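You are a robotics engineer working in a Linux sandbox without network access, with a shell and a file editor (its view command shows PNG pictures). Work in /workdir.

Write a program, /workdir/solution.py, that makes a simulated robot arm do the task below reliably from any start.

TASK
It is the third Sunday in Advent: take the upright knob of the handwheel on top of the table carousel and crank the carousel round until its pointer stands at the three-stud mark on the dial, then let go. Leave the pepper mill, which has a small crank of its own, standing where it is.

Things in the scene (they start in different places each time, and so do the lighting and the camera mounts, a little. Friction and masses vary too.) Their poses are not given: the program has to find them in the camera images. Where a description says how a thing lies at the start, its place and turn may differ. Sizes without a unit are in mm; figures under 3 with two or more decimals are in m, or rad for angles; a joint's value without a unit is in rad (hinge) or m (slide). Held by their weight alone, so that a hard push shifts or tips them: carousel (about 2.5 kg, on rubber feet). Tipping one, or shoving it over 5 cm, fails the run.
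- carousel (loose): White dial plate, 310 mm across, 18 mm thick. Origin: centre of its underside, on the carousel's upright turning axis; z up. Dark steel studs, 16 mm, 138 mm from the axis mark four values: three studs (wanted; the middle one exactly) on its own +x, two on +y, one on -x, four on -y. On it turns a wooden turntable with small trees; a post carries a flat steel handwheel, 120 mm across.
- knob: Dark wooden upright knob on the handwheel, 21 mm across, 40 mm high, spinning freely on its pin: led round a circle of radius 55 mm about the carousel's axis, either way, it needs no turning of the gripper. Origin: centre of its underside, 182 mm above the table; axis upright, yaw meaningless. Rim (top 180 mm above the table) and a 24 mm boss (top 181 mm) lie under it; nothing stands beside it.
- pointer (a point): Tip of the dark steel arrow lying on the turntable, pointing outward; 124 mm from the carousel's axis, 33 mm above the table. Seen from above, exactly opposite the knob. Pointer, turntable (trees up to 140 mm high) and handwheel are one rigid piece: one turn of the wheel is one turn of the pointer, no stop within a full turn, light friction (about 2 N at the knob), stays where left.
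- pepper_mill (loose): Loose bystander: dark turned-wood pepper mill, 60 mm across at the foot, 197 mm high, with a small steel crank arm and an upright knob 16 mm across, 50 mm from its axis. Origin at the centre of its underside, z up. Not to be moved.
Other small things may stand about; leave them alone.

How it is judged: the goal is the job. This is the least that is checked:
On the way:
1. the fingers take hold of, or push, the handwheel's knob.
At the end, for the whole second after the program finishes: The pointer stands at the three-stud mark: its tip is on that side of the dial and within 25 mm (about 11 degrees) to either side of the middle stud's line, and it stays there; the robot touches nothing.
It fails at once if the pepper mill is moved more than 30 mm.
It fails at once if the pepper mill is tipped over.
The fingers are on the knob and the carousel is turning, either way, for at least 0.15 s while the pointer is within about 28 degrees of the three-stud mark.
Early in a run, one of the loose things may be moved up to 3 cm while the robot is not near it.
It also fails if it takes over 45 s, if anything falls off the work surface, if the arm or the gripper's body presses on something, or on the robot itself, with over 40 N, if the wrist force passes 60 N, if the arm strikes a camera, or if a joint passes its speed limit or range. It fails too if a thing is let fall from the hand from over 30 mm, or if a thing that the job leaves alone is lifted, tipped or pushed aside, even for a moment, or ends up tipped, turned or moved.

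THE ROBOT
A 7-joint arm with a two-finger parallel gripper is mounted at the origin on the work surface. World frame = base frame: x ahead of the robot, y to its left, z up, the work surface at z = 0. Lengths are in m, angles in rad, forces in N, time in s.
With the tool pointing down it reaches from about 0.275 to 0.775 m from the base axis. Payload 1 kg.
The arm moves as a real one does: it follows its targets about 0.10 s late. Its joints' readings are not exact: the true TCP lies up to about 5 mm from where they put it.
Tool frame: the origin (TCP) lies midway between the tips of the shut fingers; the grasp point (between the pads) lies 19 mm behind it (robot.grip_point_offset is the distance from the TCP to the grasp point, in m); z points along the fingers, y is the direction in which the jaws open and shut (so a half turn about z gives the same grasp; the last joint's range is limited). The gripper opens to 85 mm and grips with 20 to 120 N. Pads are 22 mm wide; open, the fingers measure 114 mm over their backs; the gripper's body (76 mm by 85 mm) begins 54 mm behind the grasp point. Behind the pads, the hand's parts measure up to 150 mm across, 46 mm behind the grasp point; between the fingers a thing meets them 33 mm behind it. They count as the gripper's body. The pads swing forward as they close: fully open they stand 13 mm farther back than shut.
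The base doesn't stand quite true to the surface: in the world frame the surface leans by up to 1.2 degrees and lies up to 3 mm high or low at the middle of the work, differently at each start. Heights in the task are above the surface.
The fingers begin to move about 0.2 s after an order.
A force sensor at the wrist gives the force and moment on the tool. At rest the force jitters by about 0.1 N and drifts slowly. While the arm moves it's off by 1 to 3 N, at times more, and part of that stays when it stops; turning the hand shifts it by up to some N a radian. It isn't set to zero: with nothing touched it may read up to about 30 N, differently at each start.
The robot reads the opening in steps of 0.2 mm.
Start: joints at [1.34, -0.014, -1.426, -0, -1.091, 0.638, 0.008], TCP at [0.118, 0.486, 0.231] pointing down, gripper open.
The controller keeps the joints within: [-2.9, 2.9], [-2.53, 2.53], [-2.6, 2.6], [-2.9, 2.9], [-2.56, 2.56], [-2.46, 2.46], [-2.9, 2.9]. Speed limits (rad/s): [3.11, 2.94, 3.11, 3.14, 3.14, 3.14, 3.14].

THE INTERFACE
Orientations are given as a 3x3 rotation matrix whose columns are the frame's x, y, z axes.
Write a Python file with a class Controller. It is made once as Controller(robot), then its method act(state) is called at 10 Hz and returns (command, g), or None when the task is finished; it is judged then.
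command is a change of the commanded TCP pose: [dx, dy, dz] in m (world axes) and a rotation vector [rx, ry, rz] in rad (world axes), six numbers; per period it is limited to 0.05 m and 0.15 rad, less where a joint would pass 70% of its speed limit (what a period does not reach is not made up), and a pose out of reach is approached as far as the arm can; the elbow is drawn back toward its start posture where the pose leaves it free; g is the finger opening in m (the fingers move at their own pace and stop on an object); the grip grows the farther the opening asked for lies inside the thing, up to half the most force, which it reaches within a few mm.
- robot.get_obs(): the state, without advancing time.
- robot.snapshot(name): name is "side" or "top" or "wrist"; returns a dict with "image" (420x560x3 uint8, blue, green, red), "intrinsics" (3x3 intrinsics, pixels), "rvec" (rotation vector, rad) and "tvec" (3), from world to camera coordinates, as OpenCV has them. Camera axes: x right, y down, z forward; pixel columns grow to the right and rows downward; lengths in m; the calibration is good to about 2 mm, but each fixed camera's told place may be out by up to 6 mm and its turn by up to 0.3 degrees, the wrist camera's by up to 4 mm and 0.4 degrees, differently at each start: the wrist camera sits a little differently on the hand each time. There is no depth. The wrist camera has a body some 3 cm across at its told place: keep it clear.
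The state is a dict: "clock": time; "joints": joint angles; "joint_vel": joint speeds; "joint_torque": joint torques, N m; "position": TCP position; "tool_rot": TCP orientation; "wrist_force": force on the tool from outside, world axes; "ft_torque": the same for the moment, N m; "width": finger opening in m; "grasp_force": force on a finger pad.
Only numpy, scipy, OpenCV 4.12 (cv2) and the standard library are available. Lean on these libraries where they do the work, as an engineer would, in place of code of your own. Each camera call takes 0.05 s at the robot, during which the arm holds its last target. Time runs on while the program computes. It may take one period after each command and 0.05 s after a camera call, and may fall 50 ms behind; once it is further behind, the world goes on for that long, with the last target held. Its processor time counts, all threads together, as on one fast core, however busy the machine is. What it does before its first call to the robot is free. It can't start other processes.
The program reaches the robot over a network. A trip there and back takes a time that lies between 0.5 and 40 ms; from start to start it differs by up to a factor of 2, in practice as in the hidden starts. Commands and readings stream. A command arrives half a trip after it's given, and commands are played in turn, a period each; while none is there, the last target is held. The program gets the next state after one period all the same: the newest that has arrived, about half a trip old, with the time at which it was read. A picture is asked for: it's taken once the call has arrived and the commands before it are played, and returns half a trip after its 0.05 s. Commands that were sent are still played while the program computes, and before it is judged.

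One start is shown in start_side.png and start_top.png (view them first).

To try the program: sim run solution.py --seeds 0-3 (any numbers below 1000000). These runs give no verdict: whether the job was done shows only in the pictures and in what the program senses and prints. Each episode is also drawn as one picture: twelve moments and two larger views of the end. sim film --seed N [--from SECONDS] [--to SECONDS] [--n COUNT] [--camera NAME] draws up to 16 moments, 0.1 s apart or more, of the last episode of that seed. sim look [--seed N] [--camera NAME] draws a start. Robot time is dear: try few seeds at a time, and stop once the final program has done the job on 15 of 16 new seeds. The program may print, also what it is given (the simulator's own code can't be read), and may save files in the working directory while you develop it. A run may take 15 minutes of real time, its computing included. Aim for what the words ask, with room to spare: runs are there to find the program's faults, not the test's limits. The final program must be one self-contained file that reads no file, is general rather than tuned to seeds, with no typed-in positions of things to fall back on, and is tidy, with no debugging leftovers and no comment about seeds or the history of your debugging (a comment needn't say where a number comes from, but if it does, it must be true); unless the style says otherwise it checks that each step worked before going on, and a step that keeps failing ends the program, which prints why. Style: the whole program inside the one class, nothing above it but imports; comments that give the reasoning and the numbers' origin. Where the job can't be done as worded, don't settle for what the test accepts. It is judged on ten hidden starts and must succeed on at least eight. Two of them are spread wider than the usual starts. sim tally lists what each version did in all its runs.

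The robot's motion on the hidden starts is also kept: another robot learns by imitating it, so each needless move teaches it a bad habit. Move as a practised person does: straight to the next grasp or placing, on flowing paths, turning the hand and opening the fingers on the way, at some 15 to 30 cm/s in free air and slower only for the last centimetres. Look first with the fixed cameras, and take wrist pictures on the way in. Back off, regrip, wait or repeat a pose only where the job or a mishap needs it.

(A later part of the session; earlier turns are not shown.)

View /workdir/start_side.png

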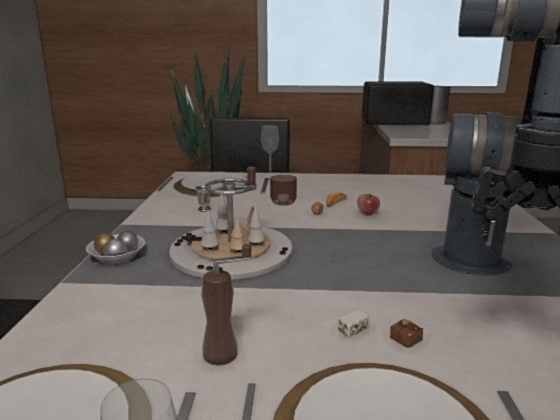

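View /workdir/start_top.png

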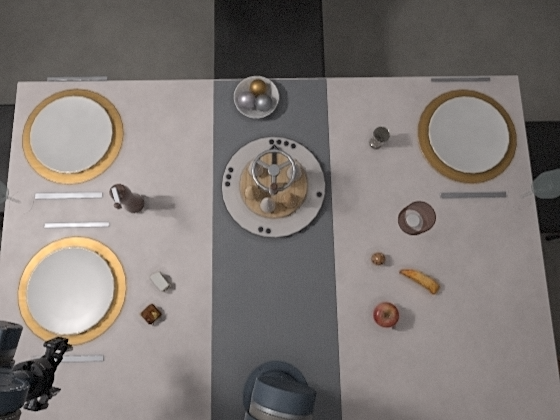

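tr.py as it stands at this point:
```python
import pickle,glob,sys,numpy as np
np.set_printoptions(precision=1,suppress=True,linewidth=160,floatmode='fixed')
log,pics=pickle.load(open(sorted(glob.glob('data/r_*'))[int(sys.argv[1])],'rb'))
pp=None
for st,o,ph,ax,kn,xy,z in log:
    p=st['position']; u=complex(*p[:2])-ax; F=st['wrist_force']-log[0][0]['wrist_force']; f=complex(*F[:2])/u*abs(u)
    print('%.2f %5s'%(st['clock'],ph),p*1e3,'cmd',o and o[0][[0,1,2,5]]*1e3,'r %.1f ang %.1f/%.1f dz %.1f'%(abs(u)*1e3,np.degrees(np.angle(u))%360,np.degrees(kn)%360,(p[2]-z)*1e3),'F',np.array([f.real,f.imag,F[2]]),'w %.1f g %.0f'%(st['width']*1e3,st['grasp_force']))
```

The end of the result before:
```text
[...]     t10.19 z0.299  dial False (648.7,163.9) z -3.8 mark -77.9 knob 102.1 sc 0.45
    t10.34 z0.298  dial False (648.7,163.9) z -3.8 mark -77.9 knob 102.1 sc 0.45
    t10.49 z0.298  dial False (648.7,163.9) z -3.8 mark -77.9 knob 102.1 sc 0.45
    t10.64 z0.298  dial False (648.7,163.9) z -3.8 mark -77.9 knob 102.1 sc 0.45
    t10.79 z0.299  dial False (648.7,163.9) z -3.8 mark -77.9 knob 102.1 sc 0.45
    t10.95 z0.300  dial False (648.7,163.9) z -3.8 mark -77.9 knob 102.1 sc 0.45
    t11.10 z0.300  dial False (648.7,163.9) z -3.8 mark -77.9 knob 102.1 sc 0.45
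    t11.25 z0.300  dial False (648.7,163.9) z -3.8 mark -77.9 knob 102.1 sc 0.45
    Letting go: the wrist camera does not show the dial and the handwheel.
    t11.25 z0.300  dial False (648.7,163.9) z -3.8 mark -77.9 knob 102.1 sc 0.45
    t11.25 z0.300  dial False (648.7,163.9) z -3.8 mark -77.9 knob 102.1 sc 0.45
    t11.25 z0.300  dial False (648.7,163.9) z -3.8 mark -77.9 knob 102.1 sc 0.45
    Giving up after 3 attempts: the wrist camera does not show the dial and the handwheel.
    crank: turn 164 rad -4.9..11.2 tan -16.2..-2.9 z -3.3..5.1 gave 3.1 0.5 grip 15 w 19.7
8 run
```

```bash
cd /workdir; cat > pick.sh <<'E'
for i in $(seq 1 ${2:-8}); do if python3 tr.py -$i | tail -1 | grep -q "^$1"; then echo -$i; fi; done
E
for t in 10.22 12.42 11.25; do i=$(bash pick.sh $t); echo == $t $i; python3 tr.py $i | awk '$1>3.3 && $1<(t==10.22?5.3:7.2)' t=$t; done; python3 -c "
import pickle,glob,cv2,numpy as np
log,pics=pickle.load(open(sorted(glob.glob('data/r_*'))[$(bash pick.sh 11.25)],'rb'))
cv2.imwrite('z.png',np.hstack([p[1]['image'] for p in pics[3:6]]))"; ls pics | tail -30
```

View /workdir/z.png

```text
== 10.22 -5
3.31   app [503.6 -22.1 274.6] cmd [-0.5  4.9 -7.3  0.0] r 60.5 ang 230.0/199.8 dz 22.3 F [-0.1  0.4  0.5] w 85.0 g 0
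3.41   app [505.1 -22.1 262.6] cmd [-3.9  8.5 -4.3  0.0] r 59.5 ang 231.1/199.8 dz 14.6 F [-0.1  0.1 -0.2] w 85.0 g 0
3.51   app [503.5 -18.0 252.0] cmd [-6.2  9.1 -7.3  0.0] r 57.5 ang 227.3/199.8 dz 11.4 F [1.6 1.3 2.4] w 85.0 g 0
3.61   app [501.1  -9.2 244.3] cmd [ -3.4   5.0 -10.3   0.0] r 53.2 ang 218.9/199.8 dz 14.0 F [-0.0  1.1  0.8] w 85.0 g 0
3.71   app [496.0   0.2 238.3] cmd [ -0.3   0.5 -13.3   0.0] r 52.3 ang 207.2/199.8 dz 21.4 F [ 0.2 -1.6  1.1] w 85.0 g 0
3.81   app [491.9   5.6 229.6] cmd [ -1.0   1.1 -11.4  -0.3] r 53.3 ang 201.7/199.7 dz 24.0 F [-0.3 -0.8 -0.6] w 85.0 g 0
3.96   app [488.3   6.4 214.8] cmd [ 0.0  0.0 -8.4  0.0] r 56.5 ang 199.6/199.7 dz 17.6 F [-0.2 -0.8  0.3] w 85.0 g 0
4.06   app [489.9   6.7 207.1] cmd [ 0.0  0.0 -5.4  0.0] r 54.8 ang 199.9/199.7 dz 15.3 F [ 0.1  0.1 -0.2] w 85.0 g 0
4.16   app [489.4   6.9 199.1] cmd [ 0.0  0.0 -2.1  0.0] r 55.3 ang 199.5/199.7 dz 9.5 F [ 0.7  0.4 -1.3] w 72.9 g 0
4.26  grip [489.4   6.9 194.2] cmd [0.0 0.0 0.0 0.0] r 55.3 ang 199.5/199.7 dz 4.6 F [ 0.1 -0.6 -1.0] w 58.7 g 0
4.36  grip [489.7   7.0 191.9] cmd [0.0 0.0 0.0 0.0] r 54.9 ang 199.5/199.7 dz 2.3 F [-0.5  0.1 -0.3] w 43.5 g 0
4.46  grip [489.9   7.0 191.2] cmd [0.0 0.0 0.0 0.0] r 54.8 ang 199.5/199.7 dz 1.5 F [ 0.2 -0.2  0.3] w 27.8 g 0
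4.56 crank [490.0   7.1 191.0] cmd [-0.7  1.8  0.3  0.0] r 54.6 ang 199.5/197.7 dz 1.0 F [ 2.8 -1.0  8.2] w 20.6 g 12
4.66 crank [490.0   7.3 191.0] cmd [-1.2  3.7  0.4  0.0] r 54.3 ang 199.3/193.7 dz 0.7 F [4.3 2.0 8.8] w 20.6 g 12
4.76 crank [489.7   8.8 190.9] cmd [-1.6  5.5  0.5  0.0] r 53.7 ang 197.7/187.7 dz 0.1 F [11.5  1.9 12.1] w 20.6 g 13
4.86    go [488.6  12.4 190.7] cmd [0.0 0.0 0.0 0.0] r 53.7 ang 193.7/187.7 dz -0.1 F [11.8  2.1 23.2] w 20.6 g 14
4.96    go [487.6  17.0 190.8] cmd [0.0 0.0 0.0 0.0] r 53.8 ang 188.7/187.7 dz -0.1 F [ 8.3  1.4 18.2] w 20.6 g 13
5.06    go [487.3  18.3 190.7] cmd [0.0 0.0 0.0 0.0] r 53.9 ang 187.3/187.7 dz -0.1 F [ 7.4  1.3 17.6] w 20.6 g 13
5.16    go [487.4  18.3 189.8] cmd [0.0 0.0 5.0 0.0] r 53.8 ang 187.3/187.7 dz -6.0 F [ 0.1 -0.2  0.5] w 33.9 g 0
5.26    go [487.1  18.3 189.4] cmd [ 0.0  0.0 10.0  0.0] r 54.1 ang 187.2/187.7 dz -16.4 F [0.2 0.3 0.2] w 48.8 g 0
== 12.42 -2
3.31   app [425.6 170.0 238.1] cmd [  0.0   0.0 -12.4   0.0] r 54.6 ang 269.4/270.1 dz 26.9 F [-0.2 -0.4  0.1] w 85.0 g 0
3.41   app [425.4 169.9 223.3] cmd [ 1.3  1.0 -9.4 -7.6] r 55.7 ang 267.4/269.6 dz 21.5 F [-0.3  0.4  0.2] w 85.0 g 0
3.56   app [425.2 169.9 209.4] cmd [ 0.0  0.0 -6.4  0.0] r 55.7 ang 267.2/269.6 dz 14.0 F [-0.0 -0.8  0.6] w 85.0 g 0
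3.66   app [428.1 171.0 203.4] cmd [ 0.0  0.0 -3.4  0.0] r 54.5 ang 270.3/269.6 dz 11.4 F [0.4 0.3 0.8] w 85.0 g 0
3.76   app [427.8 170.9 196.5] cmd [ 0.0  0.0 -0.2  0.0] r 54.6 ang 270.0/269.6 dz 4.7 F [ 0.6 -0.7 -0.2] w 72.9 g 0
3.86  grip [427.1 170.7 192.4] cmd [0.0 0.0 0.0 0.0] r 54.9 ang 269.2/269.6 dz 0.6 F [-0.2 -0.4 -0.7] w 58.7 g 0
3.96  grip [427.3 170.7 192.0] cmd [0.0 0.0 0.0 0.0] r 54.8 ang 269.4/269.6 dz 0.2 F [-0.2  0.0  0.1] w 43.5 g 0
4.06  grip [427.4 170.7 192.0] cmd [0.0 0.0 0.0 0.0] r 54.8 ang 269.5/269.6 dz 0.2 F [-0.2 -0.2  0.1] w 27.8 g 0
4.16 crank [427.9 170.9 192.1] cmd [-1.9 -0.1  0.1  0.0] r 54.5 ang 270.1/267.6 dz 0.2 F [ 4.1 -1.0  4.7] w 20.6 g 13
4.26 crank [427.9 170.9 192.0] cmd [-3.8  0.2  0.1  0.0] r 54.4 ang 270.0/263.6 dz -0.0 F [ 3.9 -0.9  4.7] w 20.6 g 13
4.36 crank [427.8 170.9 192.0] cmd [-5.7  0.9  0.4  0.0] r 54.4 ang 270.0/257.6 dz -0.5 F [ 3.1  1.6 10.6] w 20.6 g 13
4.46 crank [425.6 170.9 192.0] cmd [-7.4  2.1  0.4  0.0] r 54.4 ang 267.6/249.6 dz -0.9 F [2.4 2.4 9.3] w 20.6 g 13
4.56 crank [419.2 171.4 191.9] cmd [-8.7  4.0  0.2  0.0] r 54.4 ang 260.9/239.5 dz -1.1 F [4.7 3.0 5.9] w 20.6 g 13
4.66 crank [410.8 173.1 191.8] cmd [-8.1  5.5  0.0  0.0] r 54.4 ang 251.9/229.2 dz -1.2 F [6.6 3.0 2.7] w 20.6 g 13
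4.76 crank [401.5 176.8 191.6] cmd [-7.0  7.0  0.0  0.0] r 54.6 ang 241.3/218.9 dz -1.4 F [5.2 2.7 1.8] w 20.6 g 13
4.86 crank [392.8 182.2 191.5] cmd [-5.6  8.0  0.0  0.0] r 54.7 ang 230.6/208.6 dz -1.6 F [6.4 2.8 1.5] w 20.6 g 13
4.96 crank [385.4 189.0 191.3] cmd [-4.1  9.0  0.0  0.0] r 54.9 ang 220.1/198.3 dz -1.7 F [5.4 1.5 0.3] w 20.6 g 13
5.06 crank [379.4 197.0 191.2] cmd [-2.4  9.5  0.0  0.0] r 55.0 ang 209.8/188.0 dz -1.9 F [ 6.3  1.8 -0.2] w 20.6 g 13
5.16 crank [374.9 205.8 191.1] cmd [-0.5  9.9 -0.2  0.0] r 55.5 ang 199.5/177.7 dz -1.8 F [ 1.5  1.7 -5.4] w 20.6 g 13
5.26 crank [372.1 215.3 191.0] cmd [ 1.3  9.8 -0.1  0.0] r 55.8 ang 189.3/167.4 dz -1.8 F [-0.2  2.7 -4.5] w 20.6 g 13
5.36 crank [371.2 225.6 191.0] cmd [ 3.0  9.4 -0.5  0.0] r 56.0 ang 178.7/157.0 dz -1.2 F [  1.2   1.9 -12.9] w 20.6 g 12
5.46 crank [372.5 235.9 191.1] cmd [ 4.6  8.7 -0.6  0.0] r 55.8 ang 168.0/146.7 dz -0.5 F [  3.3   3.6 -14.1] w 20.6 g 12
5.56 crank [376.3 246.0 191.2] cmd [ 4.9  6.4 -0.6  0.0] r 55.2 ang 156.9/138.3 dz 0.2 F [  3.1   1.2 -14.1] w 20.6 g 12
5.66 crank [381.1 254.8 191.2] cmd [ 4.3  4.4 -0.6  0.0] r 55.1 ang 146.4/131.9 dz 0.8 F [  2.8   2.1 -14.9] w 20.6 g 12
5.76 crank [386.7 261.7 191.0] cmd [ 3.2  2.7 -0.5  0.0] r 55.0 ang 137.2/127.5 dz 1.2 F [  0.4   1.3 -12.2] w 20.6 g 12
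5.86 crank [390.4 265.5 191.0] cmd [ 1.8  1.4 -0.2  0.0] r 55.0 ang 131.7/125.1 dz 1.4 F [ 4.5  4.2 -6.4] w 20.6 g 13
5.96 crank [393.7 268.4 191.0] cmd [ 0.1  0.2 -0.2  0.0] r 55.0 ang 127.2/124.9 dz 1.5 F [ 5.0  3.8 -5.1] w 20.6 g 13
6.06    go [395.6 270.0 191.0] cmd [0.0 0.0 0.0 0.0] r 55.2 ang 124.6/124.9 dz 1.5 F [ 5.8  3.9 -4.0] w 20.6 g 13
6.16    go [395.9 270.4 191.0] cmd [0.0 0.0 0.0 0.0] r 55.3 ang 124.0/124.9 dz 1.5 F [ 5.3  3.9 -4.2] w 20.6 g 13
6.26    go [395.9 270.4 191.0] cmd [0.0 0.0 0.0 0.0] r 55.3 ang 124.0/124.9 dz 1.5 F [ 5.3  3.8 -4.5] w 20.6 g 13
6.36    go [397.1 271.1 191.5] cmd [0.0 0.0 5.0 0.0] r 55.3 ang 122.6/124.9 dz -3.0 F [-0.1 -0.1  0.1] w 33.9 g 0
6.46    go [397.3 271.2 191.7] cmd [ 0.0  0.0 10.0  0.0] r 55.3 ang 122.4/124.9 dz -12.8 F [-0.4  0.0 -0.6] w 48.7 g 0
6.56    go [397.0 271.1 195.3] cmd [ 0.0  0.0 15.0  0.0] r 55.3 ang 122.7/124.9 dz -24.2 F [ 0.7  0.8 -1.2] w 63.5 g 0
6.66    go [396.0 270.3 204.1] cmd [ 0.0  0.0 20.0  0.0] r 55.3 ang 124.0/124.9 dz -35.3 F [-0.4  0.9 -0.1] w 77.2 g 0
6.76    go [395.8 270.2 219.4] cmd [ 0.0  0.0 20.0  0.0] r 55.3 ang 124.3/124.9 dz -40.0 F [-0.1 -0.5  1.4] w 85.0 g 0
6.86    go [396.3 270.6 239.8] cmd [ 0.0  0.0 17.8  0.0] r 55.3 ang 123.6/124.9 dz -37.5 F [-0.3 -0.8  1.5] w 85.0 g 0
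6.96    go [396.9 271.0 260.6] cmd [ 0.0  0.0 12.8  0.0] r 55.3 ang 122.9/124.9 dz -29.5 F [ 2.3 -1.7  0.2] w 85.0 g 0
7.06    go [397.3 271.2 279.3] cmd [0.0 0.0 7.8 0.0] r 55.3 ang 122.4/124.9 dz -18.5 F [-0.5 -1.9 -1.5] w 85.0 g 0
7.16    go [397.4 271.3 293.5] cmd [0.0 0.0 2.2 0.0] r 55.3 ang 122.2/124.9 dz -6.5 F [0.8 1.4 0.5] w 85.0 g 0
== 11.25 -1
3.31   app [671.1 117.2 274.0] cmd [  0.0   0.0 -16.0   1.8] r 52.9 ang 295.4/295.8 dz 35.0 F [0.6 0.5 0.8] w 85.0 g 0
3.41   app [673.3 116.6 258.6] cmd [  0.0   0.0 -14.4   0.0] r 54.4 ang 297.3/295.8 dz 34.0 F [-0.0  0.1  1.1] w 85.0 g 0
3.51   app [671.6 116.3 238.7] cmd [ -2.2   1.0 -11.4  -0.3] r 55.8 ang 297.0/295.7 dz 25.5 F [ 0.2  0.1 -2.2] w 85.0 g 0
3.66   app [670.3 116.1 219.9] cmd [ 0.0  0.0 -8.4  0.0] r 55.4 ang 295.7/295.7 dz 15.1 F [-0.8 -0.8 -0.5] w 85.0 g 0
3.76   app [670.8 116.1 211.5] cmd [ 0.0  0.0 -5.4  0.0] r 55.6 ang 296.2/295.7 dz 12.1 F [-1.0 -0.8  0.3] w 85.0 g 0
3.86   app [669.7 115.9 203.4] cmd [ 0.0  0.0 -2.2  0.0] r 55.3 ang 295.1/295.7 dz 6.2 F [-0.6 -0.4 -1.1] w 72.9 g 0
3.96  grip [671.2 116.2 199.4] cmd [0.0 0.0 0.0 0.0] r 55.7 ang 296.6/295.7 dz 2.1 F [0.3 2.3 2.9] w 58.7 g 1
4.06  grip [671.1 116.2 198.2] cmd [0.0 0.0 0.0 0.0] r 55.6 ang 296.5/295.7 dz 0.9 F [-0.1  2.1  2.7] w 43.5 g 1
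4.16  grip [671.3 116.2 198.4] cmd [0.0 0.0 0.0 0.0] r 55.7 ang 296.7/295.7 dz 1.2 F [0.1 2.2 2.8] w 27.8 g 1
4.26  grip [671.1 116.2 198.4] cmd [0.0 0.0 0.0 0.0] r 55.7 ang 296.5/295.7 dz 1.1 F [ 3.5 -0.8  2.9] w 20.4 g 3
4.36  grip [671.1 116.1 198.3] cmd [0.0 0.0 0.0 0.0] r 55.7 ang 296.5/295.7 dz 1.1 F [ 3.6 -0.8  3.3] w 20.4 g 3
4.46  grip [671.1 116.2 198.4] cmd [0.0 0.0 0.0 0.0] r 55.7 ang 296.5/295.7 dz 1.1 F [ 3.6 -0.7  3.4] w 20.4 g 3
4.56  grip [671.1 116.1 198.4] cmd [0.0 0.0 0.0 0.0] r 55.7 ang 296.5/295.7 dz 1.1 F [ 3.8 -1.0  3.9] w 20.3 g 5
4.66  grip [671.2 116.1 198.4] cmd [0.0 0.0 0.0 0.0] r 55.7 ang 296.5/295.7 dz 1.2 F [ 3.9 -1.1  4.4] w 20.1 g 8
4.76 crank [671.1 116.1 198.4] cmd [1.8 0.7 0.0 0.0] r 55.5 ang 296.5/297.7 dz 1.1 F [ 4.9 -0.8  5.4] w 20.0 g 10
4.86 crank [671.0 116.2 198.4] cmd [3.4 1.7 0.1 0.0] r 55.2 ang 296.4/301.8 dz 1.0 F [ 6.7 -2.1  6.6] w 19.8 g 13
4.96 crank [671.0 116.3 198.6] cmd [ 4.9  3.0 -0.1  0.0] r 54.8 ang 296.4/307.8 dz 1.3 F [ 8.3 -2.3 -0.6] w 19.7 g 15
5.06 crank [671.4 116.5 198.6] cmd [5.9 4.7 0.0 0.0] r 54.3 ang 297.0/315.8 dz 1.3 F [11.1 -9.1  2.5] w 19.7 g 16
5.16 crank [676.6 119.0 198.7] cmd [ 6.3  7.2 -0.0  0.0] r 54.4 ang 303.0/325.8 dz 1.4 F [ 9.1 -7.8  0.7] w 19.7 g 16
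5.26 crank [683.3 123.9 198.8] cmd [5.1 8.3 0.0 0.0] r 54.2 ang 311.7/336.1 dz 1.5 F [10.5 -8.2  0.8] w 19.7 g 16
5.36 crank [690.2 131.0 198.9] cmd [3.5 9.1 0.0 0.0] r 54.0 ang 322.2/346.4 dz 1.6 F [10.7 -8.2  1.7] w 19.7 g 16
5.46 crank [696.2 139.5 199.2] cmd [1.6 9.7 0.0 0.0] r 54.3 ang 333.2/356.8 dz 1.8 F [ 7.7 -9.6  2.1] w 19.7 g 16
5.56 crank [700.5 148.8 199.4] cmd [-0.1  9.8  0.0  0.0] r 54.6 ang 343.9/7.1 dz 2.0 F [ 8.8 -8.9  0.9] w 19.7 g 16
5.66 crank [702.9 158.7 199.5] cmd [-1.9  9.6  0.0  0.0] r 54.9 ang 354.5/17.4 dz 2.2 F [ 7.7 -9.6  0.8] w 19.7 g 16
5.76 crank [703.3 168.7 199.7] cmd [-3.7  9.1  0.0  0.0] r 55.1 ang 5.0/27.7 dz 2.4 F [  6.6 -11.0   1.2] w 19.7 g 16
5.86 crank [701.8 178.6 199.8] cmd [-5.3  8.3 -0.0  0.0] r 55.3 ang 15.3/38.0 dz 2.5 F [  5.4 -11.1   0.3] w 19.7 g 16
5.96 crank [699.2 188.1 199.9] cmd [-6.6  7.3  0.1  0.0] r 56.1 ang 25.4/48.3 dz 2.5 F [  7.2 -13.8   5.9] w 19.7 g 16
6.06 crank [696.5 197.0 200.0] cmd [-7.8  6.0  0.1  0.0] r 58.1 ang 34.6/58.6 dz 2.6 F [  6.6 -13.7   6.6] w 19.7 g 16
6.16 crank [690.7 204.7 200.1] cmd [-8.8  4.4  0.1  0.0] r 58.4 ang 44.0/68.9 dz 2.5 F [  4.8 -14.8   7.6] w 19.7 g 16
6.26 crank [682.7 210.7 200.1] cmd [-9.5  2.7  0.2  0.0] r 57.7 ang 53.9/79.3 dz 2.4 F [  3.6 -17.1   7.8] w 19.7 g 16
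6.36 crank [673.7 215.2 200.1] cmd [-8.2  0.9  0.0  0.0] r 57.0 ang 63.9/87.9 dz 2.3 F [  1.7 -14.5   5.5] w 19.7 g 16
6.46 crank [664.4 218.1 200.1] cmd [-6.3 -0.1  0.0  0.0] r 56.3 ang 73.8/94.5 dz 2.3 F [  0.1 -14.5   3.9] w 19.7 g 16
6.56 crank [655.9 219.4 200.1] cmd [-4.4 -0.5  0.0  0.0] r 55.8 ang 82.6/99.1 dz 2.4 F [ -0.1 -11.8   3.6] w 19.7 g 15
6.66 crank [649.2 219.3 200.1] cmd [-2.5 -0.5  0.0  0.0] r 55.3 ang 89.4/101.7 dz 2.3 F [ -2.9 -12.6   3.0] w 19.7 g 15
6.76 crank [644.8 218.6 200.0] cmd [-0.4 -0.2  0.0  0.0] r 54.9 ang 94.0/102.1 dz 2.3 F [ -4.0 -11.4   2.6] w 19.7 g 15
6.86    go [642.3 218.0 200.0] cmd [0.0 0.0 0.0 0.0] r 54.5 ang 96.7/102.1 dz 2.2 F [ -4.9 -11.5   2.6] w 19.7 g 15
6.96    go [641.8 217.8 200.0] cmd [0.0 0.0 0.0 0.0] r 54.4 ang 97.2/102.1 dz 2.2 F [ -5.2 -11.9   2.9] w 19.7 g 16
7.06    go [641.9 217.8 200.0] cmd [0.0 0.0 0.0 0.0] r 54.3 ang 97.2/102.1 dz 2.2 F [ -5.6 -12.0   3.9] w 19.7 g 16
7.16    go [638.4 217.4 198.8] cmd [0.0 0.0 5.0 0.0] r 54.5 ang 100.9/102.1 dz -4.0 F [-0.4  0.4 -0.5] w 32.9 g 0
film_29_4.png
film_29_5.png
film_29_6.png
film_29_7.png
film_45_20.png
film_45_21.png
film_45_22.png
film_45_23.png
film_45_24.png
film_45_25.png
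film_45_26.png
film_45_27.png
film_45_28.png
film_45_29.png
film_45_30.png
film_45_31.png
film_45_32.png
film_45_33.png
film_45_34.png
film_45_35.png
film_53_10.png
film_53_11.png
film_53_12.png
film_53_13.png
film_53_14.png
film_53_15.png
film_53_8.png
film_53_9.png
part_0_0.png
part_1_5.png
```

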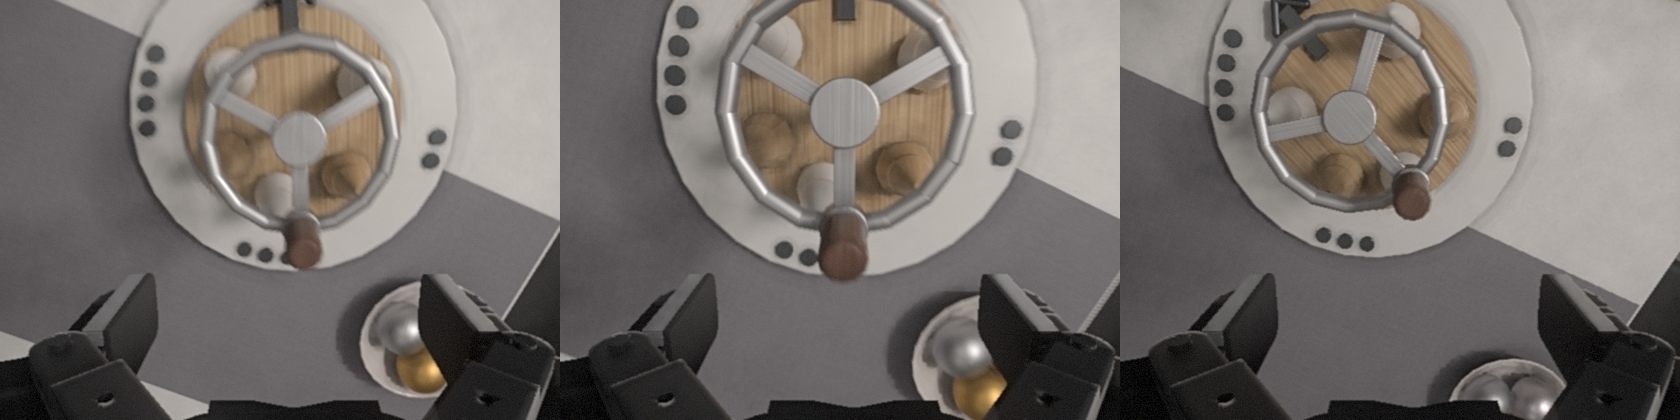

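```bash
cd /workdir; sim film --seed 15 --from 3.6 --to 7.0 --n 16 --camera wrist;  sim film --seed 12 --from 4.0 --to 7.0 --n 16 --camera side; sim film --seed 12 --from 4.0 --to 7.0 --n 16 --camera wrist
```

```text
picture: /workdir/pics/part_2_15.png
picture: /workdir/pics/part_3_12.png
picture: /workdir/pics/part_4_12.png
```

View /workdir/pics/part_2_15.png

View /workdir/pics/part_3_12.png

View /workdir/pics/part_4_12.png

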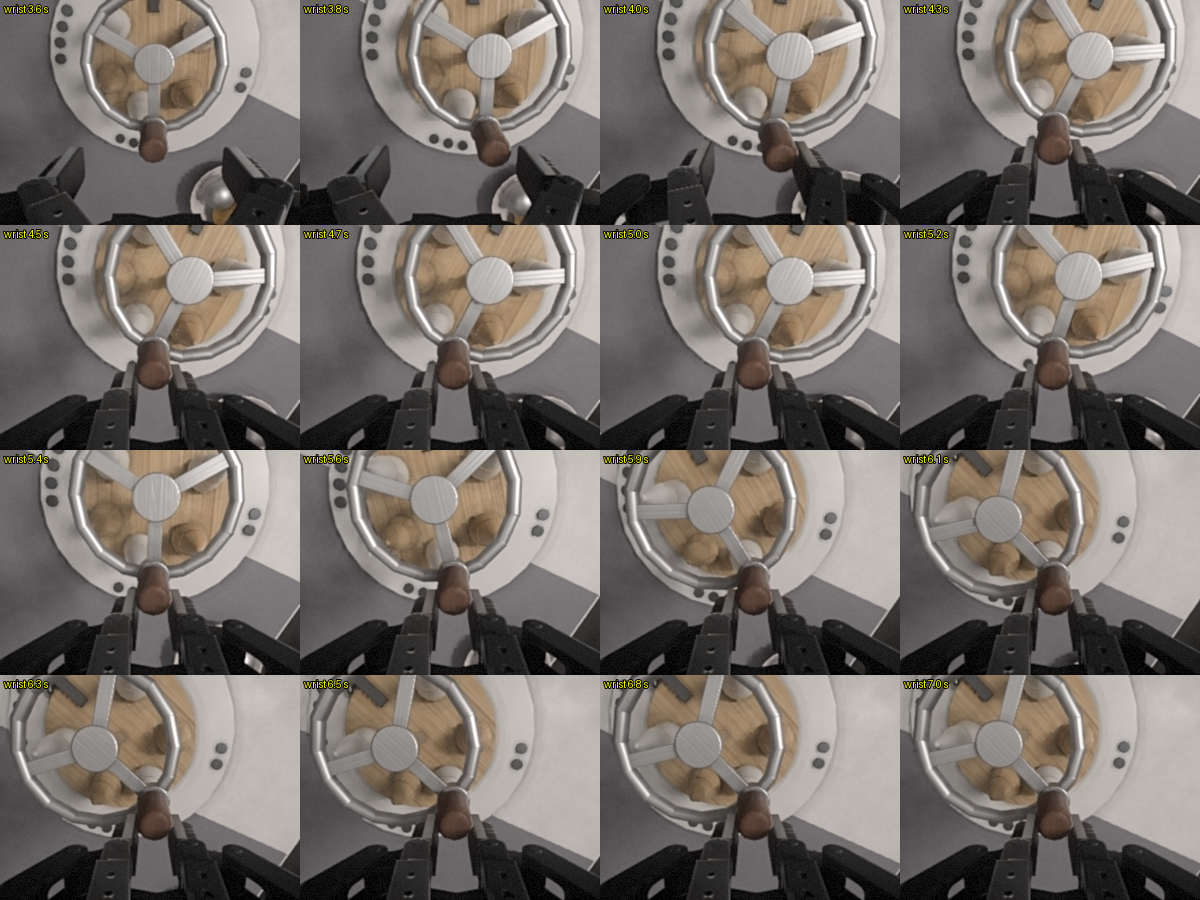

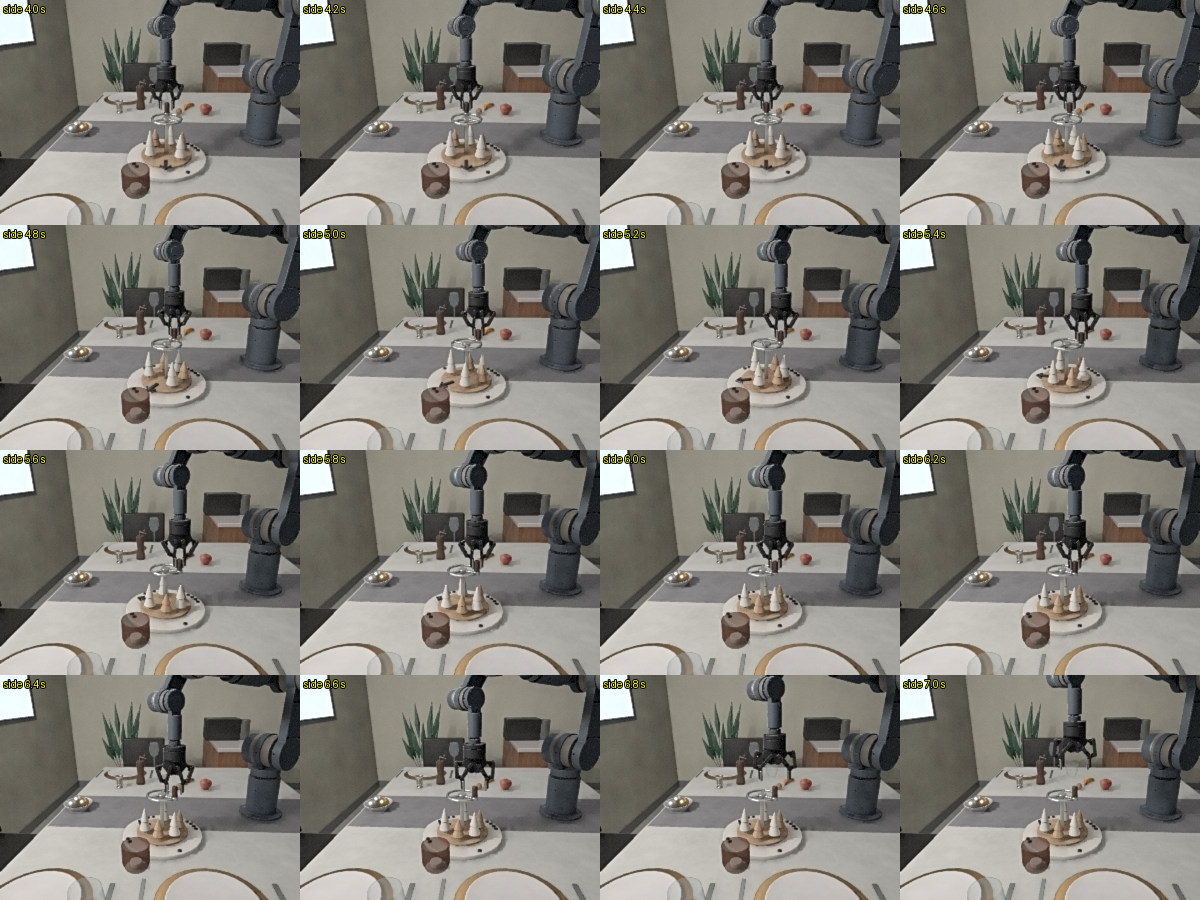

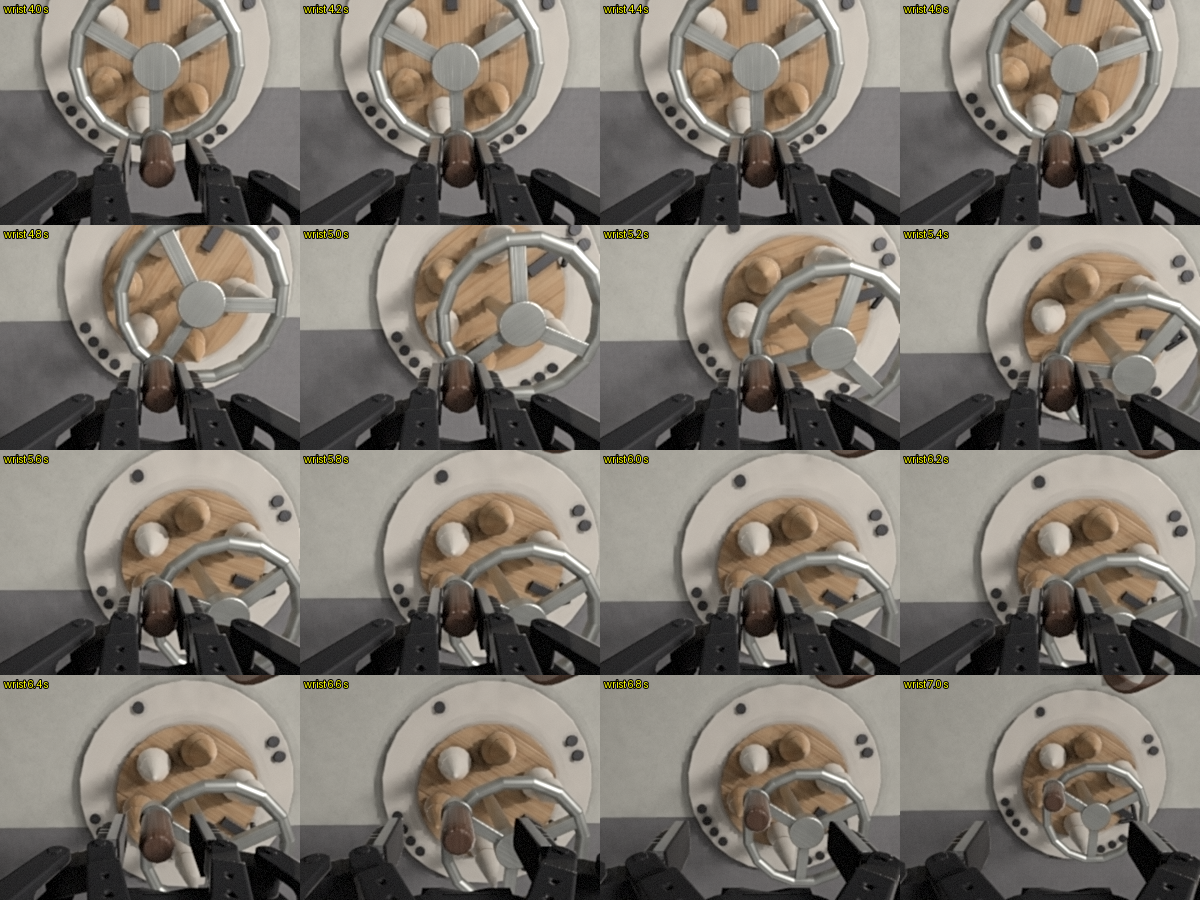

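```bash
cd /workdir; cat > reg.py <<'E'
import pickle,glob,sys,numpy as np,cv2
np.set_printoptions(precision=2,suppress=True,linewidth=160)
X=[];Y=[];T=[]
for f in sorted(glob.glob('data/r_*'))[3:]:
    log,pics=pickle.load(open(f,'rb'))
    for i in range(3,len(log)):
        st,o,ph,ax,kn,xy,z=log[i]
        if ph=='grip' and st['width']>.026: F0=st['wrist_force']
        if ph=='crank' and log[i-2][2]=='crank' and st['grasp_force']>8:
            p=st['position']; u=p[:2]/np.linalg.norm(p[:2])
            v=[log[i-k][1][0][:2]@u*10 for k in (1,2,3)]
            dz=(log[i-2][6]-p[2])*1e3
            X.append([1,dz,v[0],v[1],v[2],np.tanh(v[1]/.01),*np.tanh(st['joint_vel'][[1,2,4,5]]/.02)]); Y.append((st['wrist_force']-F0)[2]); T.append(f)
X=np.array(X);Y=np.array(Y); print(len(Y),Y.std())
for cols in ([0,1],[0,1,3],[0,1,5],[0,1,3,5],[0,1,2,3,4,5],[0,1,6,7,8,9],[0,1,3,6,7,8,9]):
    c=np.linalg.lstsq(X[:,cols],Y,rcond=None)[0]; print(cols,c,(Y-X[:,cols]@c).std())
E
python3 reg.py; for t in 6.96 7.46; do python3 tr.py $(bash pick.sh $t) | grep -E "crank|grip"; echo; done
```

```text
208 7.930494070959051
[0, 1] [ 2.7  -0.67] 7.890270432550734
[0, 1, 3] [  2.53  -0.67 -12.  ] 7.8666458722335015
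[0, 1, 5] [ 2.52 -0.67 -1.13] 7.818480540061431
[0, 1, 3, 5] [ 2.75 -0.67 37.02 -2.93] 7.77641093062845
[0, 1, 2, 3, 4, 5] [   2.95   -0.45  120.28 -275.13  205.7    -2.72] 7.656941557314706
[0, 1, 6, 7, 8, 9] [  2.47  -0.52  14.63 -19.09   3.61   0.08] 7.750215064639008
[0, 1, 3, 6, 7, 8, 9] [  2.55  -0.53  13.46  14.95 -19.18   3.03  -0.31] 7.746453197899261
3.96  grip [450.1 136.3 194.2] cmd [0.0 0.0 0.0 0.0] r 55.4 ang 128.1/128.0 dz 0.6 F [ 0.6 -1.1 -0.4] w 58.7 g 0
4.06  grip [450.2 136.3 193.8] cmd [0.0 0.0 0.0 0.0] r 55.4 ang 128.0/128.0 dz 0.3 F [ 0.7 -0.7 -0.1] w 43.5 g 0
4.16  grip [450.3 136.4 193.8] cmd [0.0 0.0 0.0 0.0] r 55.3 ang 127.9/128.0 dz 0.3 F [ 0.6 -0.6  0.0] w 27.8 g 0
4.26 crank [450.5 136.5 193.9] cmd [-1.5 -1.2  0.1  0.0] r 55.3 ang 127.7/130.0 dz 0.3 F [2.0 0.4 3.2] w 20.6 g 12
4.36 crank [450.5 136.4 193.9] cmd [-2.9 -2.5  0.1  0.0] r 55.1 ang 127.7/134.0 dz 0.2 F [ 4.0 -0.4  3.4] w 20.6 g 12
4.46 crank [450.3 136.0 193.7] cmd [-4.2 -3.9  0.6  0.0] r 54.5 ang 128.1/140.1 dz -0.6 F [10.5 -2.5 14.4] w 20.6 g 13
4.56 crank [448.2 134.2 193.8] cmd [-4.8 -5.9  0.5  0.0] r 54.1 ang 131.1/148.1 dz -1.1 F [10.3 -4.1 12.5] w 20.6 g 13
4.66 crank [443.7 129.9 193.9] cmd [-4.5 -8.4  0.3  0.0] r 54.0 ang 137.6/158.1 dz -1.3 F [ 7.2 -4.1  8.0] w 20.6 g 12
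4.76 crank [438.8 123.6 194.0] cmd [-3.0 -9.4  0.1  0.0] r 53.8 ang 146.1/168.4 dz -1.3 F [ 5.8 -4.4  4.1] w 20.6 g 12
4.86 crank [434.1 115.1 194.0] cmd [-1.2 -9.8  0.2  0.0] r 53.7 ang 156.4/178.7 dz -1.4 F [ 3.7 -4.5  5.2] w 20.6 g 12
4.96 crank [430.9 105.4 194.1] cmd [ 0.6 -9.9  0.0  0.0] r 53.7 ang 167.4/189.1 dz -1.4 F [ 3.2 -4.2 -1.5] w 20.6 g 12
5.06 crank [429.4  95.1 194.2] cmd [ 2.4 -9.6 -0.3  0.0] r 53.9 ang 178.4/199.4 dz -1.0 F [-0.2 -3.4 -7.8] w 20.6 g 12
5.16 crank [430.0  85.1 194.2] cmd [ 4.1 -8.8 -0.5  0.0] r 54.1 ang 189.1/209.5 dz -0.4 F [ -3.9  -2.6 -13.0] w 20.6 g 11
5.26 crank [431.8  75.3 194.3] cmd [ 4.4 -6.5 -0.6  0.0] r 54.9 ang 199.6/217.6 dz 0.2 F [ -4.6  -3.6 -14.2] w 20.6 g 11
5.36 crank [434.0  66.6 194.2] cmd [ 3.9 -4.4 -0.4  0.0] r 56.5 ang 208.7/223.7 dz 0.5 F [-3.3 -2.6 -9.6] w 20.6 g 12
5.46 crank [438.1  60.1 194.2] cmd [ 2.8 -2.8 -0.3  0.0] r 56.5 ang 216.5/227.9 dz 0.9 F [-1.1 -2.1 -8.7] w 20.6 g 12
5.56 crank [441.7  55.7 194.1] cmd [ 1.4 -1.4 -0.1  0.0] r 56.4 ang 222.3/230.0 dz 0.9 F [ 3.5 -2.9 -3.7] w 20.6 g 12
5.66 crank [444.8  52.4 194.1] cmd [-0.1 -0.2  0.0  0.0] r 56.2 ang 226.9/230.0 dz 0.8 F [ 6.3 -1.9 -1.3] w 20.6 g 12

4.06  grip [521.4 -43.3 198.0] cmd [0.0 0.0 0.0 0.0] r 55.4 ang 90.1/89.6 dz 3.1 F [ 0.0 -0.5 -0.6] w 58.7 g 0
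4.16  grip [521.5 -43.4 195.4] cmd [0.0 0.0 0.0 0.0] r 55.4 ang 90.1/89.6 dz 0.5 F [ 0.2  0.5 -0.2] w 43.5 g 0
4.26  grip [521.8 -43.4 195.4] cmd [0.0 0.0 0.0 0.0] r 55.4 ang 89.7/89.6 dz 0.4 F [0.3 0.2 0.1] w 27.8 g 0
4.36 crank [522.5 -43.4 195.4] cmd [-1.9 -0.0  0.1  0.0] r 55.3 ang 89.0/91.6 dz 0.4 F [1.0 0.7 3.5] w 20.6 g 12
4.46 crank [522.5 -43.4 195.5] cmd [-3.8 -0.2  0.1  0.0] r 55.3 ang 89.0/95.6 dz 0.3 F [0.9 0.7 3.9] w 20.6 g 12
4.56 crank [522.5 -43.5 195.3] cmd [-5.7 -0.8  0.7  0.0] r 55.2 ang 89.0/101.7 dz -0.4 F [ 2.9 -1.2 14.8] w 20.6 g 13
4.66 crank [520.4 -43.6 195.3] cmd [-7.4 -1.8  0.5  0.0] r 54.8 ang 91.2/109.7 dz -1.0 F [ 7.4 -3.1 12.1] w 20.6 g 13
4.76 crank [513.7 -44.2 195.3] cmd [-8.8 -3.7  0.4  0.0] r 54.5 ang 98.2/119.7 dz -1.4 F [ 8.2 -3.2  8.9] w 20.6 g 12
4.86 crank [505.4 -46.0 195.2] cmd [-8.2 -5.3  0.2  0.0] r 54.2 ang 107.2/130.0 dz -1.6 F [ 9.2 -2.6  6.2] w 20.6 g 12
4.96 crank [496.0 -49.7 195.1] cmd [-7.1 -6.8  0.1  0.0] r 54.1 ang 117.8/140.3 dz -1.8 F [ 7.0 -2.1  3.5] w 20.6 g 12
5.06 crank [487.4 -55.2 195.1] cmd [-5.6 -8.1  0.0  0.0] r 54.2 ang 128.7/150.7 dz -1.8 F [ 3.7 -2.6  1.3] w 20.6 g 12
5.16 crank [480.0 -62.2 195.1] cmd [-4.1 -9.0  0.0  0.0] r 54.3 ang 139.4/161.0 dz -1.9 F [ 3.7 -3.0  2.6] w 20.6 g 12
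5.26 crank [474.0 -70.3 195.1] cmd [-2.4 -9.6  0.0  0.0] r 54.4 ang 150.1/171.3 dz -1.9 F [ 4.3 -2.0  2.0] w 20.6 g 12
5.36 crank [469.6 -79.4 195.1] cmd [-0.6 -9.9  0.0  0.0] r 54.5 ang 160.6/181.6 dz -1.9 F [ 2.9 -2.6  1.1] w 20.6 g 12
5.46 crank [467.0 -89.2 195.2] cmd [ 1.1 -9.8 -0.2  0.0] r 54.7 ang 171.3/191.9 dz -1.6 F [ 3.0 -2.1 -5.5] w 20.6 g 12
5.56 crank [466.0 -99.2 195.3] cmd [ 3.2 -9.4 -0.2  0.0] r 55.4 ang 181.8/202.2 dz -1.3 F [-7.3 -1.6 -6.8] w 20.6 g 12
5.66 crank [ 465.9 -108.7  195.5] cmd [ 4.5 -8.8 -0.5  0.0] r 56.6 ang 191.5/212.5 dz -0.6 F [ -1.6  -2.8 -12.7] w 20.6 g 12
5.76 crank [ 468.2 -117.9  195.6] cmd [ 5.8 -7.6 -0.5  0.0] r 57.0 ang 201.1/222.5 dz 0.1 F [  0.7  -3.5 -12.5] w 20.6 g 12
5.86 crank [ 473.2 -126.8  195.8] cmd [ 5.4 -5.3 -0.4  0.0] r 56.3 ang 211.3/230.5 dz 0.7 F [  4.9  -3.0 -10.8] w 20.6 g 12
5.96 crank [ 480.0 -134.6  195.9] cmd [ 4.5 -3.5 -0.3  0.0] r 55.3 ang 221.9/236.5 dz 1.0 F [ 5.4 -3.9 -7.3] w 20.6 g 12
6.06 crank [ 485.8 -140.2  195.9] cmd [ 3.1 -2.2 -0.0  0.0] r 55.0 ang 230.3/240.4 dz 1.1 F [ 7.5 -1.8 -2.7] w 20.6 g 12
6.16 crank [ 490.6 -143.9  196.0] cmd [ 1.5 -1.1 -0.0  0.0] r 55.0 ang 236.6/242.4 dz 1.2 F [ 7.3 -2.4 -3.2] w 20.6 g 12
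```

```bash
cd /workdir; cat > exp.txt <<'E'

import pickle
B=Controller
class Controller(B):
    def _job(s):
        position, rot = s.state["position"], s.state["tool_rot"]
        s.xy, s.z = complex(*position[:2]), position[2]; s.yaw = np.arctan2(rot[1, 0], rot[0, 0])
        L=[]
        for c,yaw,sg,w in ((0.40+0.15j,1.2,1,1.8),(0.55+0.05j,0.6,-1,1.8),(0.66-0.05j,0,1,1.8),(0.55+0.05j,0.6,-1,1.1)):
            v=0j; d=0; sp=0; g=c+0.055j
            while abs(g-s.xy)>1e-5 or abs(s.z-.27)>1e-5 or abs(yaw-s.yaw)>1e-4:
                v=s._steer(v,g-s.xy,.3,.5); d=s._steer(d,.27-s.z,.1,.3); sp=s._steer(sp,yaw-s.yaw,1,2)
                yield s._command(s.xy+v*.1,s.z+d*.1,s.yaw+sp*.1)
            for _ in range(3): yield s._command(s.xy,s.z,s.yaw)
            a=np.pi/2; goal=a+sg*2*np.pi; r=0; l=[]
            while abs(goal-a)>1e-6:
                r=s._steer(r,goal-a,w,3.5); a+=r*.1; l.append((s.state,c,a))
                yield s._command(c+.055*np.exp(1j*a),s.z,s.yaw)
            L.append(l)
        pickle.dump(L,open('/workdir/data/circ.pkl','wb'))
E
cat solution.py exp.txt > probe3.py; sim run probe3.py --seeds 12; python3 -c "
import pickle,numpy as np
np.set_printoptions(precision=1,suppress=True,linewidth=200)
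for l in pickle.load(open('data/circ.pkl','rb')):
  P=np.array([x[0]['position'] for x in l]); c=l[0][1]; a=np.array([x[2] for x in l]); u=P[:,0]+1j*P[:,1]-c
  print(c); print('vr',np.round(np.diff(abs(c+.055*np.exp(1j*np.r_[np.pi/2,a])))*1e4).astype(int)); print('dz',(P[:,2]-.27)*1e3); print('dr',(abs(u)-.055)*1e3)
  print('tilt',np.array([x[0]['tool_rot'][0,2] for x in l])*1e3)
"
```

```text
seed 12: ran (25.6 s)
  peaks (forces smoothed over 0.04 s; joint_speed as a share of its limit): {'wrist_N': 0.86, 'joint_speed': 0.23}
seed 12 drawn, picture: /workdir/pics/film_54_12.png
1 run
(0.4+0.15j)
vr [-17 -35 -55 -75 -96 -98 -94 -87 -76 -62 -45 -26  -6  14  34  52  68  80  90  96  99  98  95  88  79  69  56  42  27  12  -4 -19 -35 -49 -61 -58 -48 -34 -18  -1]
dz [ 0.8  0.7  0.8  1.   0.6  0.5  0.7  0.9  1.   0.9  0.9  0.8  0.8  0.8  0.7  0.5 -0.3  0.1  0.4  0.4  0.4  0.4  0.5  0.5  0.5  0.5  0.6  0.6  0.6  0.6  0.6  0.6  0.6  0.8  0.7  0.5  0.6  0.9  1.
  1. ]
dr [ 0.1  0.2  0.3  0.1 -0.1 -0.1  0.   1.1  1.4  0.8  0.2 -0.2 -0.4 -0.5 -0.4  1.1  1.6  0.3 -0.3 -0.5 -0.6 -0.6 -0.5  0.6  1.1  0.6  0.2 -0.1 -0.1 -0.1 -0.   0.   0.6  2.3  1.8  0.9  0.4  0.4  0.3
  0.3]
tilt [ 0.1 -0.2  0.2 -1.  -1.2 -1.2 -0.5  0.2  0.6  0.5  0.4  0.3  0.4  0.3  0.2 -0.2 -0.4  1.3  0.9  0.3 -0.  -0.3 -0.2 -0.2 -0.2 -0.2 -0.1 -0.2 -0.1 -0.1 -0.  -0.  -0.   0.4 -1.2 -1.2 -0.7 -0.   0.5
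  0.5]
(0.55+0.05j)
vr [ 19  37  54  69  79  71  58  44  29  13  -3 -19 -35 -50 -63 -75 -85 -92 -97 -99 -98 -93 -85 -74 -60 -43 -25  -5  15  34  51  67  79  89  94  78  59  40  20   1]
dz [ 0.5  0.6  1.1  1.4  1.2  0.8  0.5  0.4  0.3  0.3  0.4  0.6  0.6  0.3 -0.3 -0.3  0.3  0.8  0.8  0.8  0.8  0.8  0.8  0.8  0.8  0.8  0.8  0.8  0.7  0.8  0.7  0.5  1.   0.9  0.6  0.4  0.4  0.3  0.2
  0.3]
dr [ 0.4  0.4  0.7  0.8  0.6  0.4  0.4  0.4  0.3  0.2  0.1  0.   0.4  1.6  1.4  0.3 -0.  -0.2 -0.4 -0.5 -0.6 -0.3  1.1  1.1  0.4 -0.1 -0.4 -0.4 -0.4 -0.3  1.3  1.7  0.8  0.2  0.1  0.1  0.1  0.1  0.4
  0.9]
tilt [-0.4 -0.3  0.3  1.2  0.9  0.3 -0.1 -0.2 -0.3 -0.2 -0.1  0.  -0.  -0.7 -1.2 -1.8 -0.7  0.   0.1  0.   0.1  0.1  0.1  0.2  0.3  0.2  0.3  0.2  0.2  0.3  0.   0.8  1.4  0.9  0.1 -0.3 -0.2 -0.1 -0.5
 -0.4]
(0.66-0.05j)
vr [-19 -38 -57 -74 -87 -80 -68 -53 -36 -17   2  21  40  56  71  83  91  97  99  98  94  87  77  66  52  38  22   6 -11 -27 -42 -57 -70 -80 -88 -75 -58 -40 -21  -1]
dz [ 0.3  0.3 -0.1 -0.3  0.   0.6  0.9  1.1  1.1  1.   0.9  0.8  0.8  0.9  1.6  1.6  1.   0.5  0.4  0.3  0.2  0.2  0.1  0.1 -0.  -0.1 -0.   0.2  0.4  0.5  0.1 -1.  -1.3 -0.2  0.7  0.9  0.9  1.1  1.3
  1.1]
dr [ 0.2  0.2  0.2  0.4  0.8  0.7  0.5  0.4  0.2 -0.1 -0.2 -0.3  0.1  1.5  1.2  0.1 -0.3 -0.4 -0.4 -0.4 -0.2  1.4  2.7  2.8  2.5  2.   1.   0.3  0.   0.1  0.9  1.7  0.8  0.4  0.4  0.5  0.5  0.6  0.5
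  0.3]
tilt [-0.3 -0.1 -1.8 -0.7 -0.9 -0.1  0.1  0.3  0.4  0.3  0.1  0.1  0.1  0.5  1.   1.6  0.7 -0.1 -0.3 -0.3 -0.3 -0.3 -0.4 -0.2 -0.3 -0.3 -0.3 -0.2  0.1  0.2 -0.8 -0.8 -2.1 -1.   0.1  0.4  0.  -0.   0.5
  0.4]
(0.55+0.05j)
vr [ 19  37  54  55  52  48  44  39  35  29  24  18  12   6   0  -6 -12 -18 -23 -29 -34 -39 -44 -48 -51 -54 -57 -59 -60 -60 -60 -59 -58 -55 -52 -48 -43 -38 -32 -26 -19 -12  -4   3  10  17  24  31  37
  42  47  51  55  57  59  60  60  44  25   4]
dz [ 0.9  0.8  0.8  0.9  1.   0.6  0.2  0.2  0.4  0.5  0.6  0.6  0.6  0.6  0.6  0.6  0.6  0.6  0.5 -0.2 -0.3  0.2  0.6  0.8  0.7  0.7  0.7  0.7  0.7  0.7  0.7  0.7  0.7  0.7  0.7  0.7  0.6  0.7  0.7
  0.7  0.7  0.7  0.7  0.7  0.6  0.6  0.7  0.5  0.8  0.8  0.6  0.5  0.5  0.6  0.6  0.6  0.6  0.6  0.6  0.5]
dr [ 0.6  0.5  0.8  1.2  1.1  0.8  0.5  0.3  0.3  0.2  0.2  0.1  0.1  0.1  0.1  0.   0.1  0.7  1.7  1.5  0.6  0.2 -0.  -0.1 -0.2 -0.3 -0.2 -0.1 -0.2 -0.2 -0.2 -0.1  0.4  1.5  1.4  0.7  0.2 -0.1 -0.2
 -0.3 -0.3 -0.3 -0.3 -0.2 -0.2  0.1  1.2  2.   0.9  0.3  0.1 -0.  -0.1 -0.1 -0.1 -0.1 -0.1 -0.   0.1  0.6]
tilt [ 0.4  0.1  0.5  0.5  0.9  0.3 -0.4 -0.5 -0.2 -0.1 -0.  -0.1 -0.   0.  -0.  -0.1  0.   0.  -0.2 -1.1 -1.7 -0.9 -0.1  0.1  0.1 -0.   0.  -0.  -0.   0.   0.1  0.2  0.1  0.   0.1  0.  -0.   0.1  0.
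  0.1  0.1  0.1  0.1  0.1  0.1  0.1  0.2 -0.1  1.5  1.1  0.3  0.1 -0.   0.1  0.1  0.   0.1  0.2  0.2  0. ]
```

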